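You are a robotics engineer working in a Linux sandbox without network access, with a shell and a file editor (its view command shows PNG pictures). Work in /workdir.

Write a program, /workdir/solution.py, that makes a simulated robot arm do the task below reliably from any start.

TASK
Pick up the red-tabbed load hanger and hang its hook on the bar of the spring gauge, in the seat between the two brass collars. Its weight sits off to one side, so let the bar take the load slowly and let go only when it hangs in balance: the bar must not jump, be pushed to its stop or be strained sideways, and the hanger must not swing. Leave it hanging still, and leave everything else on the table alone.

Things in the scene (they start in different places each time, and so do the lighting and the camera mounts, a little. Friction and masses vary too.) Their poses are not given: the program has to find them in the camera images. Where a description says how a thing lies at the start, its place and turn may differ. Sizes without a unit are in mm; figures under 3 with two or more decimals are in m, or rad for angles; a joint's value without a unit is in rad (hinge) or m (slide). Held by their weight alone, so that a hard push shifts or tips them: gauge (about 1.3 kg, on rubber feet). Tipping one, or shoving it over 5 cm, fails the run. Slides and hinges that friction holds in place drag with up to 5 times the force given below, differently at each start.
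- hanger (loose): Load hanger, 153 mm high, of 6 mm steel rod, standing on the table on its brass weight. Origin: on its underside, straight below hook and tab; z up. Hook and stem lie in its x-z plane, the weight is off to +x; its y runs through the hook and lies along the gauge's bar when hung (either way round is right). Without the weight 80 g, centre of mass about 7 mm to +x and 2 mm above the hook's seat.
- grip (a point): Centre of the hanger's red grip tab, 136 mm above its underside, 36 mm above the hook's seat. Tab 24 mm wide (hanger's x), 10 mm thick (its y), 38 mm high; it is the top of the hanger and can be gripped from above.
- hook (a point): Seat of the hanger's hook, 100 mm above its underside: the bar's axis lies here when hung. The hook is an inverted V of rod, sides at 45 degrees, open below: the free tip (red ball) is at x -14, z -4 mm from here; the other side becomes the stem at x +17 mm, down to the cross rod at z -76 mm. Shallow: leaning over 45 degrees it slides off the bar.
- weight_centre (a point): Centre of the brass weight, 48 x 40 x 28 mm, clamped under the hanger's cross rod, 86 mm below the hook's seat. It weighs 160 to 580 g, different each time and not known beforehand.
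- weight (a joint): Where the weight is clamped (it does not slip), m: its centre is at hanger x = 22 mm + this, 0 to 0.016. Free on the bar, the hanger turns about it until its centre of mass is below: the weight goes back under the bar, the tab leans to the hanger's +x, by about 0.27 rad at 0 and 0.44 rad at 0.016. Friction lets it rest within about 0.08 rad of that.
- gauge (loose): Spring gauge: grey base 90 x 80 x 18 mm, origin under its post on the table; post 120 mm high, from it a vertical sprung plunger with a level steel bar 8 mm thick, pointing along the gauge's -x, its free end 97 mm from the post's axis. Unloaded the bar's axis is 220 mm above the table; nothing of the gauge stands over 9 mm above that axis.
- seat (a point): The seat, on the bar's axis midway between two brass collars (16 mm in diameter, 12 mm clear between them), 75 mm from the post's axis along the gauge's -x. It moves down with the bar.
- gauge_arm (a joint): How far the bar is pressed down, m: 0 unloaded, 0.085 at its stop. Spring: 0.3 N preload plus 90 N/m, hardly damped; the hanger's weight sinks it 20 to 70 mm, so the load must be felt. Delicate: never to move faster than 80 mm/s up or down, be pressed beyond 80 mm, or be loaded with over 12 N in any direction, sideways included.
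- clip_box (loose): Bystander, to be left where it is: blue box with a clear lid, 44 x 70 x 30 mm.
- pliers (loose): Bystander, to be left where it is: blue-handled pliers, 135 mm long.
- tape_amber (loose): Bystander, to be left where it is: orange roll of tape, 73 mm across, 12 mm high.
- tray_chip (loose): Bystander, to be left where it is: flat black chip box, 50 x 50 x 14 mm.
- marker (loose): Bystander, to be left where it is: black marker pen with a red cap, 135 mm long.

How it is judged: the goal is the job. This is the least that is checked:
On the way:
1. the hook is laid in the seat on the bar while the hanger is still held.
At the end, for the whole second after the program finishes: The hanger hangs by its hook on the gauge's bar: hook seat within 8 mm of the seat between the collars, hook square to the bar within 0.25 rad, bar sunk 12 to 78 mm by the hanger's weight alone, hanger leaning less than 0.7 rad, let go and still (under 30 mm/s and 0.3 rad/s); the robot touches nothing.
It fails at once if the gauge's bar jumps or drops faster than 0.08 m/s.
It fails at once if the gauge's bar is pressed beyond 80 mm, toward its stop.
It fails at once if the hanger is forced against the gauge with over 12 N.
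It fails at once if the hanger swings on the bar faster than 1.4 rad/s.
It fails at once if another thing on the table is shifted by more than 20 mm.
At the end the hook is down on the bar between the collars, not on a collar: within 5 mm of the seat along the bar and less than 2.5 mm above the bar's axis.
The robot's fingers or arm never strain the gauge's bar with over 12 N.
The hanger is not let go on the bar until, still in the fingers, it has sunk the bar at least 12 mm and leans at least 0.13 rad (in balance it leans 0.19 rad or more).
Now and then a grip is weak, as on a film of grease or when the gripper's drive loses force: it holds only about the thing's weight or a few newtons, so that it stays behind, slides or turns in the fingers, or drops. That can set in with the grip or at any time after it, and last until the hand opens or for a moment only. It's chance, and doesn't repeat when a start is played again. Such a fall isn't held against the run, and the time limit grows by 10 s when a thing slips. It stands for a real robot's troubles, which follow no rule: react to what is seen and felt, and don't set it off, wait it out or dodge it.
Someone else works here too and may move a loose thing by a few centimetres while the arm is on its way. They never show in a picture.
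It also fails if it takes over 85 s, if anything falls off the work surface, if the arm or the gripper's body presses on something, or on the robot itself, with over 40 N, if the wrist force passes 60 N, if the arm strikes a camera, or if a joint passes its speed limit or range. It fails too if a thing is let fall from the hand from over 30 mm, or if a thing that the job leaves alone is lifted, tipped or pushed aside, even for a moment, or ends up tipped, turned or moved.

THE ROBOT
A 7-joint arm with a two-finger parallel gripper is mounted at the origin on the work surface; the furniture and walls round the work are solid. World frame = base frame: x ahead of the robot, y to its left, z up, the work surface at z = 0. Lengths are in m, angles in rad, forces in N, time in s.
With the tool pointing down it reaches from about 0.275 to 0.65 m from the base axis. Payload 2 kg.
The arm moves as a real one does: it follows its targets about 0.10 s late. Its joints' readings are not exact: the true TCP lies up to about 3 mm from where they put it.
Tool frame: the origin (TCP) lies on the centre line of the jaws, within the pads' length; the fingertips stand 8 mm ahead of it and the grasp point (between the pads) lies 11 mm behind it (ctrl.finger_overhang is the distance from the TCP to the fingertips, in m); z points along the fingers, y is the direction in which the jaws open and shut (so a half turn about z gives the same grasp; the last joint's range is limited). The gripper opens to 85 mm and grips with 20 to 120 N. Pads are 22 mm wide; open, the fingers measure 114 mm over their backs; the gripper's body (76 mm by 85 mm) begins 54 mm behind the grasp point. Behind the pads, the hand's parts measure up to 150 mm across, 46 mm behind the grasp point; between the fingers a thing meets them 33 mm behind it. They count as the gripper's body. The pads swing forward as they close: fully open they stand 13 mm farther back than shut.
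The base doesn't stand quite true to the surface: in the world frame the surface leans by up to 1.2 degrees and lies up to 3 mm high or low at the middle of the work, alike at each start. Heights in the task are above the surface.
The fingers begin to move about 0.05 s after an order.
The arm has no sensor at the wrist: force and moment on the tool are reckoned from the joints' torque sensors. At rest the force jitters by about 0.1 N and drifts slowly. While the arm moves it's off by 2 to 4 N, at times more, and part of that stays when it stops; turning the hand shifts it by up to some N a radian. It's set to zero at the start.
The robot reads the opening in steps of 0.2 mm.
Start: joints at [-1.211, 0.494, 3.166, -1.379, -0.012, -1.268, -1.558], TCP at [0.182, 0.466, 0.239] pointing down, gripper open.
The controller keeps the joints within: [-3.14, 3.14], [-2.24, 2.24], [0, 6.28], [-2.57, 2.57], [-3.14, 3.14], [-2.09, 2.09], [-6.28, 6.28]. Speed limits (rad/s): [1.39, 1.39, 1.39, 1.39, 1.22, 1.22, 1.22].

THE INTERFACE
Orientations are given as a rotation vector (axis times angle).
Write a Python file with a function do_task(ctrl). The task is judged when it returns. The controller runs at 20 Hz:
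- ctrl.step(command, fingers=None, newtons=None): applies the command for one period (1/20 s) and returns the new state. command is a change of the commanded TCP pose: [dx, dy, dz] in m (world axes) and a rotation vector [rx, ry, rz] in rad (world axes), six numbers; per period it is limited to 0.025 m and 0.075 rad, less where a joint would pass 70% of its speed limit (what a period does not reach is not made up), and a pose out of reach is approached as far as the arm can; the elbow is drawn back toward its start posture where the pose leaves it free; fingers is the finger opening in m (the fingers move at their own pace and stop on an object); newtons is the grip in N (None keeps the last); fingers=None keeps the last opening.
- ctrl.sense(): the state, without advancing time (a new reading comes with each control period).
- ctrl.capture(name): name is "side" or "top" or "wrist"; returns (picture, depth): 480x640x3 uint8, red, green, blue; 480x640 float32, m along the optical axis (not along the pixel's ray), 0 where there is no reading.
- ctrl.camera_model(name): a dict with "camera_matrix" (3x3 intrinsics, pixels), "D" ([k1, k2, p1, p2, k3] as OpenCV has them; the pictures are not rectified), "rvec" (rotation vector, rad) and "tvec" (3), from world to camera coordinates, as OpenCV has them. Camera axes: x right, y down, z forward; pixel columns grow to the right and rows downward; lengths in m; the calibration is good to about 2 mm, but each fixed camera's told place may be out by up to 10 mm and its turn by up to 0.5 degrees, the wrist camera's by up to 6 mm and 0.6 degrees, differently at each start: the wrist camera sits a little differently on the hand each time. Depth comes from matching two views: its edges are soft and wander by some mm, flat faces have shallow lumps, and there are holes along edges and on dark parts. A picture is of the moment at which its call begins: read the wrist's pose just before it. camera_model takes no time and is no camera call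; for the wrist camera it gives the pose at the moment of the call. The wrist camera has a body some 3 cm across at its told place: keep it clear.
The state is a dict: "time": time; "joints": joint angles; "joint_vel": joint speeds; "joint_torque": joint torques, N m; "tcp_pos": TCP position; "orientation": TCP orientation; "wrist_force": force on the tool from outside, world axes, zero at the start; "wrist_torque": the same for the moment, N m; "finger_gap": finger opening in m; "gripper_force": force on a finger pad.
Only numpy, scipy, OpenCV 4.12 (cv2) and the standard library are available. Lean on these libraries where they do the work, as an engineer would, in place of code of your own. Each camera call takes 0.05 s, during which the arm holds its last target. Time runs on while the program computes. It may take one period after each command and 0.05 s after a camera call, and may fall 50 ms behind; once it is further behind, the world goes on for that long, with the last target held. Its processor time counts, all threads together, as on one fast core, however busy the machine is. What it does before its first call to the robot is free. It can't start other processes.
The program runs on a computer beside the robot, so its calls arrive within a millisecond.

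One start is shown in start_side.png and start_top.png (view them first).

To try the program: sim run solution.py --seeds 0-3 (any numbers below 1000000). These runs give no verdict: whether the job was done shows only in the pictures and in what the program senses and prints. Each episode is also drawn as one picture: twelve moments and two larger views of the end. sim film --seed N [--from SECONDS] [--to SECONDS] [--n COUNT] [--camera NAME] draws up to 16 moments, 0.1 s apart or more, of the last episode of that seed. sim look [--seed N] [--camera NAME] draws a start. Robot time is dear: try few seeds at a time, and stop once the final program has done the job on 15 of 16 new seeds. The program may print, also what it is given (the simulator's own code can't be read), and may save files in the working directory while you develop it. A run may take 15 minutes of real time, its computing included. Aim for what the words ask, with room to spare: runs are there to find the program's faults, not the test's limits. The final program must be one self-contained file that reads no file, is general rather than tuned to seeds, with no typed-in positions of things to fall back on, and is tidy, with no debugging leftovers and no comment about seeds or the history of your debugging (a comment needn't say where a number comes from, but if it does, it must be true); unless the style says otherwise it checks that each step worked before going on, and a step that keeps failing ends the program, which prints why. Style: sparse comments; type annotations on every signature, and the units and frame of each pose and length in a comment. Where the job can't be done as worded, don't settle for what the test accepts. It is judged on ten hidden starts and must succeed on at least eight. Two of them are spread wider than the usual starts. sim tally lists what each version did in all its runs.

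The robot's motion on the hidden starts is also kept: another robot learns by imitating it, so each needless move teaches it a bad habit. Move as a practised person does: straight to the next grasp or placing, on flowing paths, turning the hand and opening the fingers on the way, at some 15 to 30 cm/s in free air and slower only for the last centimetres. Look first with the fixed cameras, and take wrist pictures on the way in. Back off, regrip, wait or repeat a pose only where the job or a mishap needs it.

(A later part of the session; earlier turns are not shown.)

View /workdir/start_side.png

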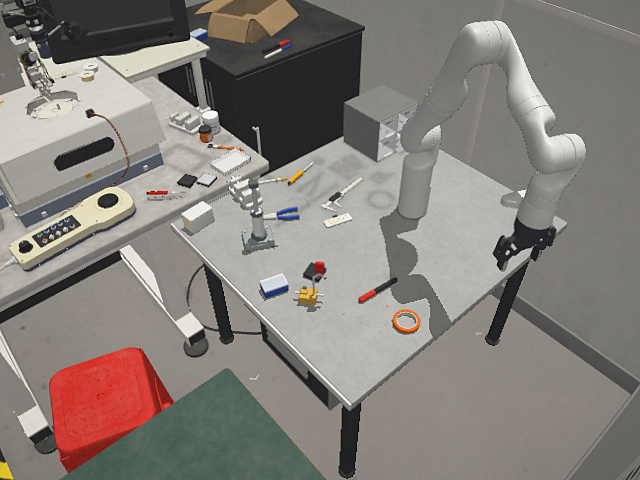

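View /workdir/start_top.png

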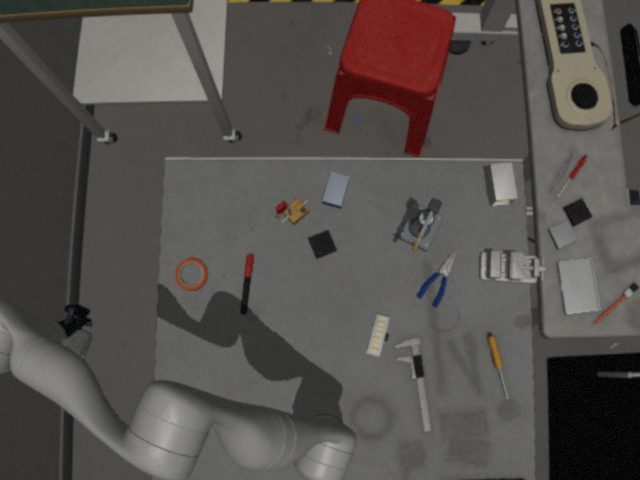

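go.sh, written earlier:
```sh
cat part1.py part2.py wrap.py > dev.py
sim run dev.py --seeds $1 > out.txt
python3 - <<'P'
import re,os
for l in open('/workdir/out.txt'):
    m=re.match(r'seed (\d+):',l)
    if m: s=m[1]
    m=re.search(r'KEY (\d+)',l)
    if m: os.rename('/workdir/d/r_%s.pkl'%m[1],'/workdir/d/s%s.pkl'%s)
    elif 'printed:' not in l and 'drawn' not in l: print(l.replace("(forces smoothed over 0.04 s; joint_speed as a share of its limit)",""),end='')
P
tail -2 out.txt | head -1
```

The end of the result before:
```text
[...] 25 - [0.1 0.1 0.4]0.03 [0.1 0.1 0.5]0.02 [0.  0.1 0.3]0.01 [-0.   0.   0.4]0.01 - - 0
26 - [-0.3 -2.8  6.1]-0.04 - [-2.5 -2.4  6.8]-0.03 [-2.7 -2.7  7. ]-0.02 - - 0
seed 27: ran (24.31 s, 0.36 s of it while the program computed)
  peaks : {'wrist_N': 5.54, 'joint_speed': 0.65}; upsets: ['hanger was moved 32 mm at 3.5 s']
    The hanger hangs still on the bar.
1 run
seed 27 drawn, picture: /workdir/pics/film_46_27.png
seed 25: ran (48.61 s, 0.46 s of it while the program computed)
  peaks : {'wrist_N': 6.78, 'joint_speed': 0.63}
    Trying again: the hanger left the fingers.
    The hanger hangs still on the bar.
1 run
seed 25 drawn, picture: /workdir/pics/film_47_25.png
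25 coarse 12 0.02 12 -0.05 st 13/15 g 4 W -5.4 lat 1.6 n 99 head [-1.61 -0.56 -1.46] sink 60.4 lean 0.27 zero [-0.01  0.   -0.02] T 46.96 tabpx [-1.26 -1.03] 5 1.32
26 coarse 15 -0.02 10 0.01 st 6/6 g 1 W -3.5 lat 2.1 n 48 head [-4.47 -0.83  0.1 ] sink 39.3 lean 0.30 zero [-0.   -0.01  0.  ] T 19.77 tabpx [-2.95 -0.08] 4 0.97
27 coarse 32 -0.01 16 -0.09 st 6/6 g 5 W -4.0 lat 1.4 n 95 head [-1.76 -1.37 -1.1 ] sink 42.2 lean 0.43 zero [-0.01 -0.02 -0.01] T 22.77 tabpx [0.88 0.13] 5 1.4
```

```bash
cd /workdir; cat part1.py part2.py > solution.py; bash go.sh 30-33; python3 sm.py 30 33; awk 'length>120{print FILENAME":"NR}' solution.py; wc -l solution.py; python3 - <<'E'
import ast,re
src=open('/workdir/solution.py').read(); t=ast.parse(src)
for n in ast.walk(t):
    if isinstance(n,ast.FunctionDef):
        if n.returns is None or any(a.annotation is None and a.arg!='self' for a in n.args.args): print('ann',n.name)
        if len(re.findall(r'\b'+n.name+r'\b',src))<2: print('unused',n.name)
for c in set(re.findall(r'^[A-Z_]+(?= =)',src,re.M)):
    if len(re.findall(r'\b'+c+r'\b',src))<2: print('unused',c)
E
sed -n 1,60p solution.py
```

```text
seed 30: ran (19.37 s, 0.33 s of it while the program computed)
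  peaks : {'wrist_N': 4.47, 'joint_speed': 0.62}
    The hanger hangs still on the bar.
seed 31: ran (20.92 s, 0.37 s of it while the program computed)
  peaks : {'wrist_N': 5.98, 'joint_speed': 0.64}; upsets: ['hanger was moved 18 mm at 4.1 s']
    The hanger hangs still on the bar.
seed 32: ran (18.07 s, 0.33 s of it while the program computed)
  peaks : {'wrist_N': 5.01, 'joint_speed': 0.58}
    The hanger hangs still on the bar.
seed 33: ran (17.58 s, 0.33 s of it while the program computed)
  peaks : {'wrist_N': 4.48, 'joint_speed': 0.61}; upsets: ['hanger was moved 18 mm at 4.3 s']
    The hanger hangs still on the bar.
4 run
seed 33 drawn, picture: /workdir/pics/film_51_33.png
30 coarse 16 -0.04 15 0.05 st 6/6 g 4 W -3.4 lat 0.5 n 44 head [-2.28 -1.43 -1.64] sink 36.4 lean 0.37 zero [-0.01 -0.01 -0.01] T 17.88 tabpx [-1.01 -1.32] 5 1.48
31 coarse 6 0.03 7 0.05 st 8/8 g 4 W -4.6 lat 0.5 n 55 head [-2.14  0.54 -0.72] sink 51.0 lean 0.33 zero [0.06 0.01 0.04] T 19.38 tabpx [ 1.24 -0.67] 4 1.01
32 coarse 12 -0.02 13 0.05 st 6/6 g 3 W -3.6 lat 0.4 n 46 head [-1.82  2.24  0.28] sink 38.3 lean 0.35 zero [0.   0.01 0.  ] T 16.58 tabpx [-0.77 -0.64] 4 1.52
33 coarse 4 -0.02 6 0.09 st 8/8 g 3 W -3.3 lat 0.5 n 40 head [-2.24  0.94 -0.31] sink 35.2 lean 0.36 zero [-0.01 -0.02 -0.02] T 16.07 tabpx [-0.71  0.16] 5 1.06
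1033 solution.py
unused do_task
"""Hang the load hanger on the spring gauge and let it go in balance.

Units are m, rad, N and s. Frames:
  table:  the base frame turned and lifted so that the work surface is z = 0 (the default).
  tool:   origin at the TCP, z along the fingers, y across the jaws.
  hanger: origin at the hook's seat, z up the tab, x toward the weight.
A hand pose is [x, y, z, yaw, lean]: the TCP in the table frame, the heading of the tool's x,
and the tilt of the hand's top toward that heading.
"""
from collections import deque
from copy import copy
from dataclasses import dataclass
from typing import Any, Callable

import cv2
import numpy as np
from scipy.optimize import least_squares
from scipy.spatial import cKDTree
from scipy.spatial.transform import Rotation

Array = np.ndarray

UP = np.array([0.0, 0.0, 1.0])
FLIP = np.diag([1.0, -1.0, -1.0])  # upright hanger axes <-> axes of a tool pointing down

# Hanger, m in the hanger frame.
SEAT_HEIGHT = 0.100
TAB_CENTRE = np.array([0.0, 0.0, 0.035])
TAB_SIZE = np.array([0.024, 0.010, 0.036])  # as its outline shows
TAB_TOP = 0.053
TIP_CENTRE = np.array([-0.014, 0.0, -0.004])
TIP_RADIUS = 0.004
WEIGHT_SIZE = np.array([0.048, 0.040, 0.028])
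WEIGHT_DROP = 0.086
EDGE_RADIUS = 0.003
GRIP = np.array([0.0, 0.0, 0.026])  # where the TCP goes
ROD_CENTRE = np.array([0.007, 0.0, 0.002])
ROD_SHARE = 0.22  # of the hanger's mass, mid-range; the balance lean hardly depends on it

# Gauge, m: heights above the table, other lengths along the bar toward its free end.
BAR_HEIGHT = 0.220
BAR_RADIUS = 0.004
POST_TO_SEAT = 0.075
HEAD_RISE = 0.009  # top of the plunger's head above the bar's axis
BRASS_FROM_SEAT = np.array([-0.008, 0.008, 0.0173])  # the collars and the end knob
SPRING = 90.0  # N/m

# Outermost corner of each open pad as the wrist camera sees it: x and z, m in the tool frame.
PAD_CORNER = (-0.011, -0.007)

OUTLINE_ANGLES = np.arange(24) * np.pi / 12
OUTLINE = np.c_[np.cos(OUTLINE_ANGLES), np.sin(OUTLINE_ANGLES)]  # directions in the picture


class Failure(Exception):
    """The job cannot go on."""


@dataclass
class Hanger:
```

```bash
cd /workdir; cat > m.py <<'E'
import re,cv2,numpy as np,sys
T=[]
for s,p in re.findall(r'seed (\d+) drawn, picture: (\S+)',open(sys.argv[1]).read()):
    f=cv2.imread(p); im=np.vstack([cv2.resize(f[835:995,200:400],(480,384),interpolation=cv2.INTER_CUBIC),np.hstack([cv2.resize(x[70:200,80:240],(240,195)) for x in(f[:225,:300],f[450:675,900:])])]); cv2.putText(im,s,(5,25),0,.8,(255,255,0),2); T.append(im)
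cv2.imwrite('a.png',np.vstack([np.hstack(T[:4]),np.hstack(T[4:])]))
E
sim run solution.py --seeds 1000-1007 > f1.txt; grep -vE "drawn|printed" f1.txt | sed 's/(forces.*limit)//'; python3 m.py f1.txt
```

View /workdir/a.png

```text
seed 1000: ran (19.62 s, 0.12 s of it while the program computed)
  peaks : {'wrist_N': 6.92, 'joint_speed': 0.64}; upsets: ['hanger was moved 30 mm at 4.3 s']
    The hanger hangs still on the bar.
seed 1001: ran (17.62 s, 0.12 s of it while the program computed)
  peaks : {'wrist_N': 4.0, 'joint_speed': 0.59}; upsets: ['hanger was moved 31 mm at 2.6 s']
    The hanger hangs still on the bar.
seed 1002: ran (18.75 s, 0.1 s of it while the program computed)
  peaks : {'wrist_N': 7.54, 'joint_speed': 0.53}
    The hanger hangs still on the bar.
seed 1003: ran (16.79 s, 0.09 s of it while the program computed)
  peaks : {'wrist_N': 4.45, 'joint_speed': 0.59}; upsets: ['hanger was moved 34 mm at 1.4 s']
    The hanger hangs still on the bar.
seed 1004: ran (19.28 s, 0.13 s of it while the program computed)
  peaks : {'wrist_N': 6.9, 'joint_speed': 0.64}; upsets: ['hanger was moved 32 mm at 4.6 s']
    The hanger hangs still on the bar.
seed 1005: ran (17.27 s, 0.12 s of it while the program computed)
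  peaks : {'wrist_N': 7.67, 'joint_speed': 0.58}
    The hanger hangs still on the bar.
seed 1006: ran (17.92 s, 0.12 s of it while the program computed)
  peaks : {'wrist_N': 7.17, 'joint_speed': 0.61}; upsets: ['hanger was moved 27 mm at 4.2 s']
    The hanger hangs still on the bar.
seed 1007: ran (20.42 s, 0.12 s of it while the program computed)
  peaks : {'wrist_N': 6.98, 'joint_speed': 0.65}; upsets: ['hanger was moved 19 mm at 3.3 s']
    The hanger hangs still on the bar.
8 run
```

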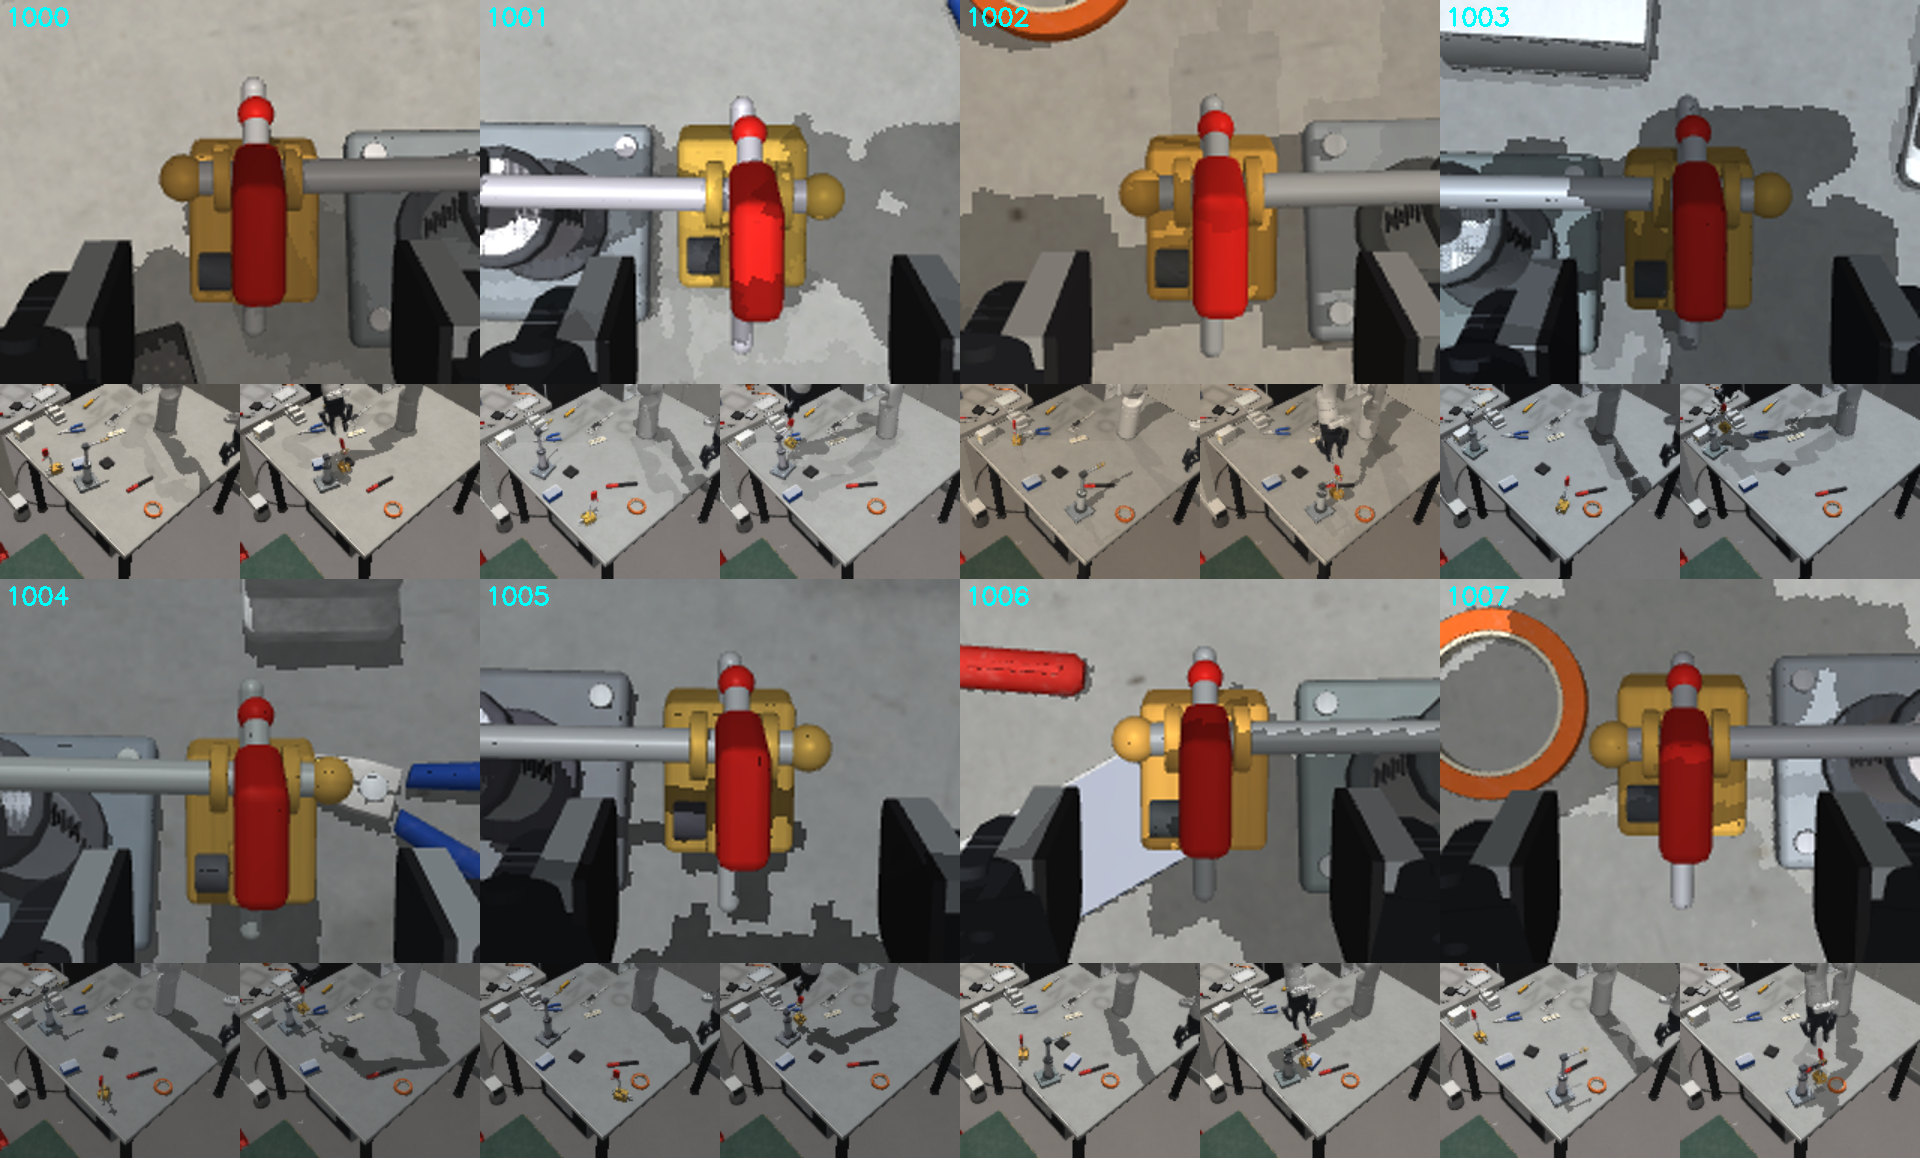

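```bash
cd /workdir; sim run solution.py --seeds 1008-1015 > f2.txt; grep -vE "drawn|printed" f2.txt | sed 's/(forces.*limit)//'; python3 m.py f2.txt; sim tally | tail -8
```

View /workdir/a.png

```text
seed 1008: ran (17.72 s, 0.12 s of it while the program computed)
  peaks : {'wrist_N': 4.34, 'joint_speed': 0.61}; upsets: ['hanger was moved 19 mm at 3.0 s']
    The hanger hangs still on the bar.
seed 1009: ran (18.57 s, 0.12 s of it while the program computed)
  peaks : {'wrist_N': 7.55, 'joint_speed': 0.59}; upsets: ['hanger was moved 32 mm at 2.7 s']
    The hanger hangs still on the bar.
seed 1010: ran (16.08 s, 0.13 s of it while the program computed)
  peaks : {'wrist_N': 4.65, 'joint_speed': 0.59}
    The hanger hangs still on the bar.
seed 1011: ran (16.42 s, 0.12 s of it while the program computed)
  peaks : {'wrist_N': 3.96, 'joint_speed': 0.56}; upsets: ['hanger was moved 32 mm at 4.0 s']
    The hanger hangs still on the bar.
seed 1012: ran (23.27 s, 0.12 s of it while the program computed)
  peaks : {'wrist_N': 6.63, 'joint_speed': 0.65}
    The hanger hangs still on the bar.
seed 1013: ran (22.82 s, 0.12 s of it while the program computed)
  peaks : {'wrist_N': 5.68, 'joint_speed': 0.59}; upsets: ['hanger was moved 30 mm at 3.4 s']
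    Trying again: the hanger moved too far in the fingers.
    The hanger hangs still on the bar.
seed 1014: ran (18.85 s, 0.1 s of it while the program computed)
  peaks : {'wrist_N': 6.8, 'joint_speed': 0.62}
    The hanger hangs still on the bar.
seed 1015: ran (19.12 s, 0.12 s of it while the program computed)
  peaks : {'wrist_N': 4.66, 'joint_speed': 0.63}; upsets: ['hanger was moved 29 mm at 3.4 s']
    The hanger hangs still on the bar.
8 run
version 13, dev.py: 2 runs, on seeds 24-25; peak wrist force 19 N, highest fall 54 mm, largest shift of a thing to be left alone 19 mm
version 14, dev.py: 1 runs, on seeds 25; peak wrist force 25 N, highest fall 58 mm, largest shift of a thing to be left alone 0 mm
version 15, dev.py: 1 runs, on seeds 26; peak wrist force 6 N, highest fall 0 mm, largest shift of a thing to be left alone 0 mm
version 16, dev.py: 1 runs, on seeds 27; peak wrist force 6 N, highest fall 49 mm, largest shift of a thing to be left alone 0 mm
version 17, dev.py: 1 runs, on seeds 27; peak wrist force 6 N, highest fall 0 mm, largest shift of a thing to be left alone 0 mm
version 18, dev.py: 1 runs, on seeds 25; peak wrist force 7 N, highest fall 58 mm, largest shift of a thing to be left alone 0 mm
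version 19, dev.py: 4 runs, on seeds 30-33; peak wrist force 6 N, highest fall 0 mm, largest shift of a thing to be left alone 0 mm
version 20, solution.py as it stands: 16 runs, on seeds 1000-1015; peak wrist force 8 N, highest fall 0 mm, largest shift of a thing to be left alone 0 mm
```

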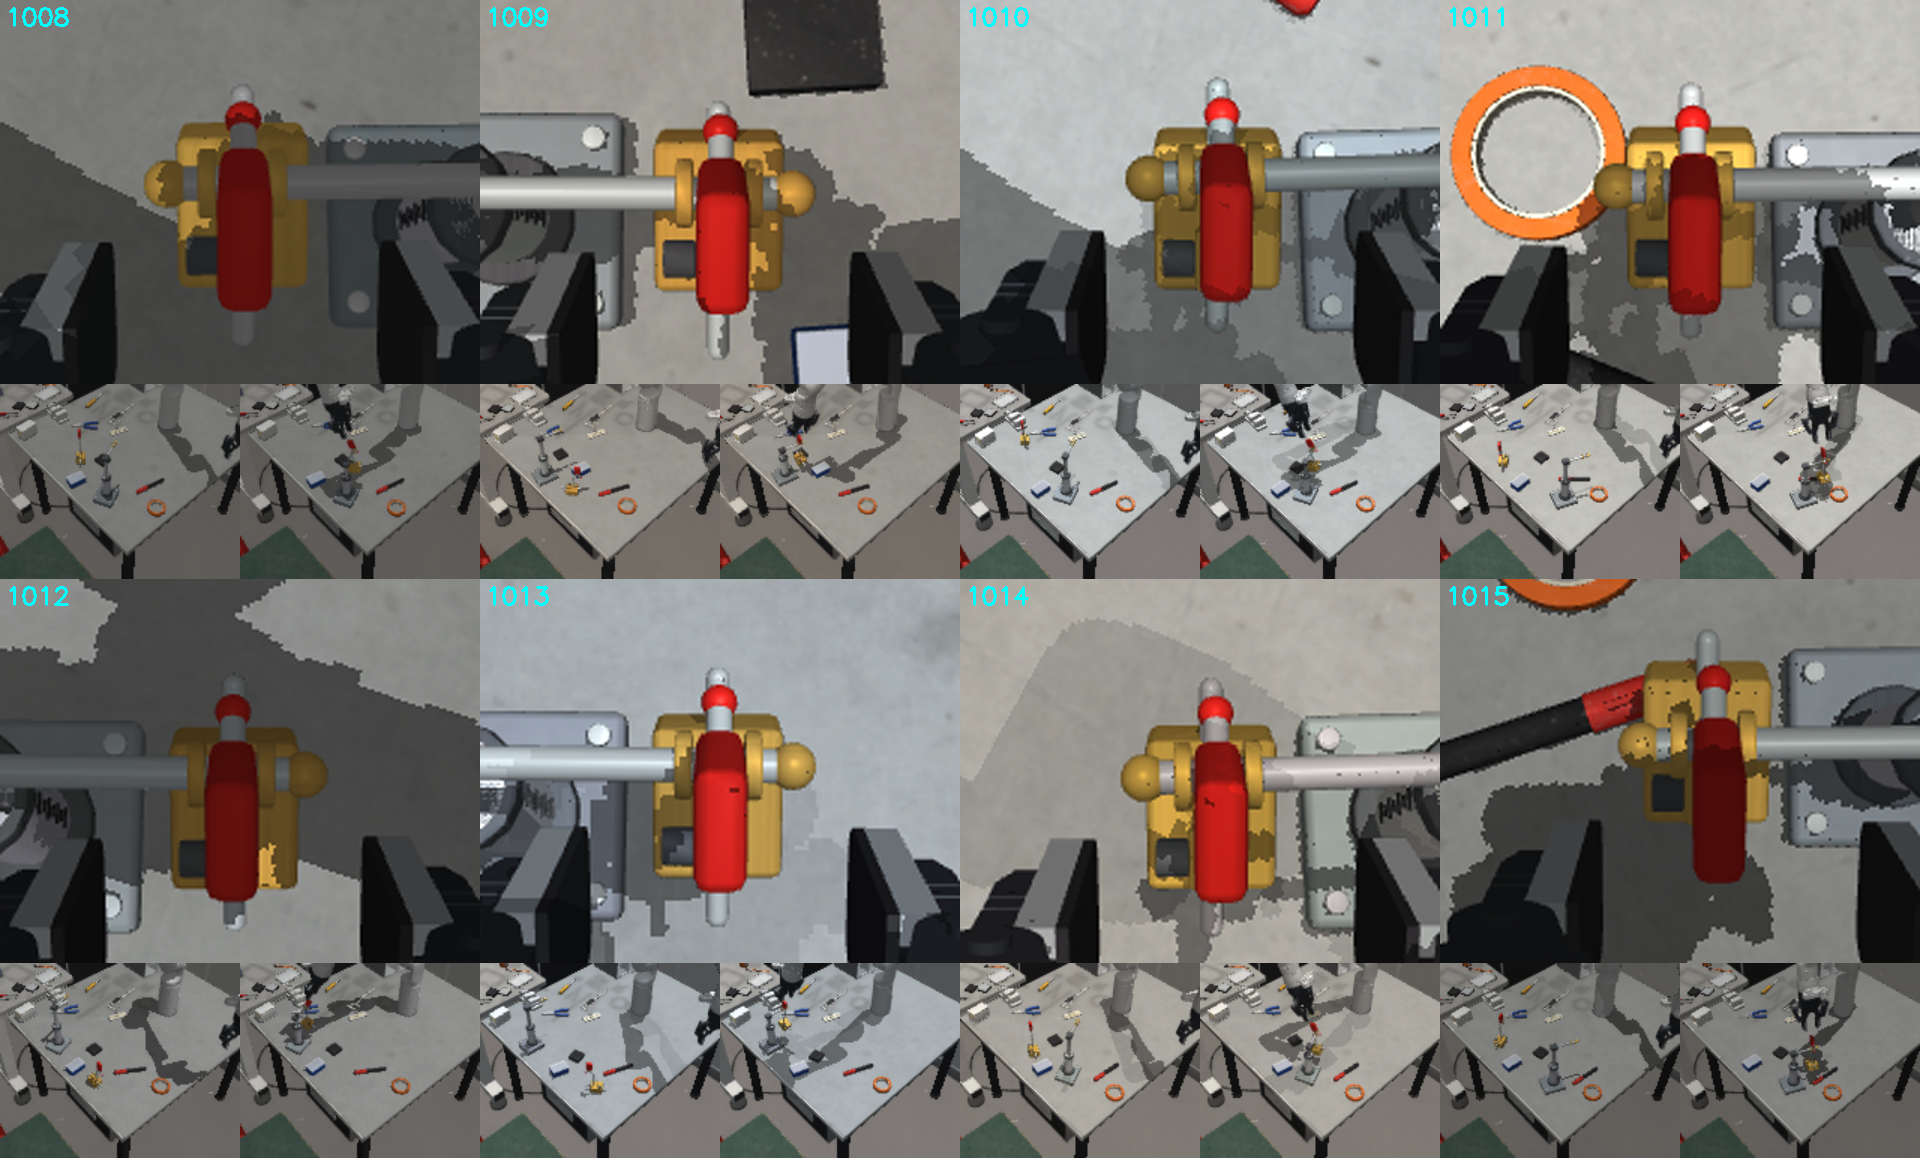

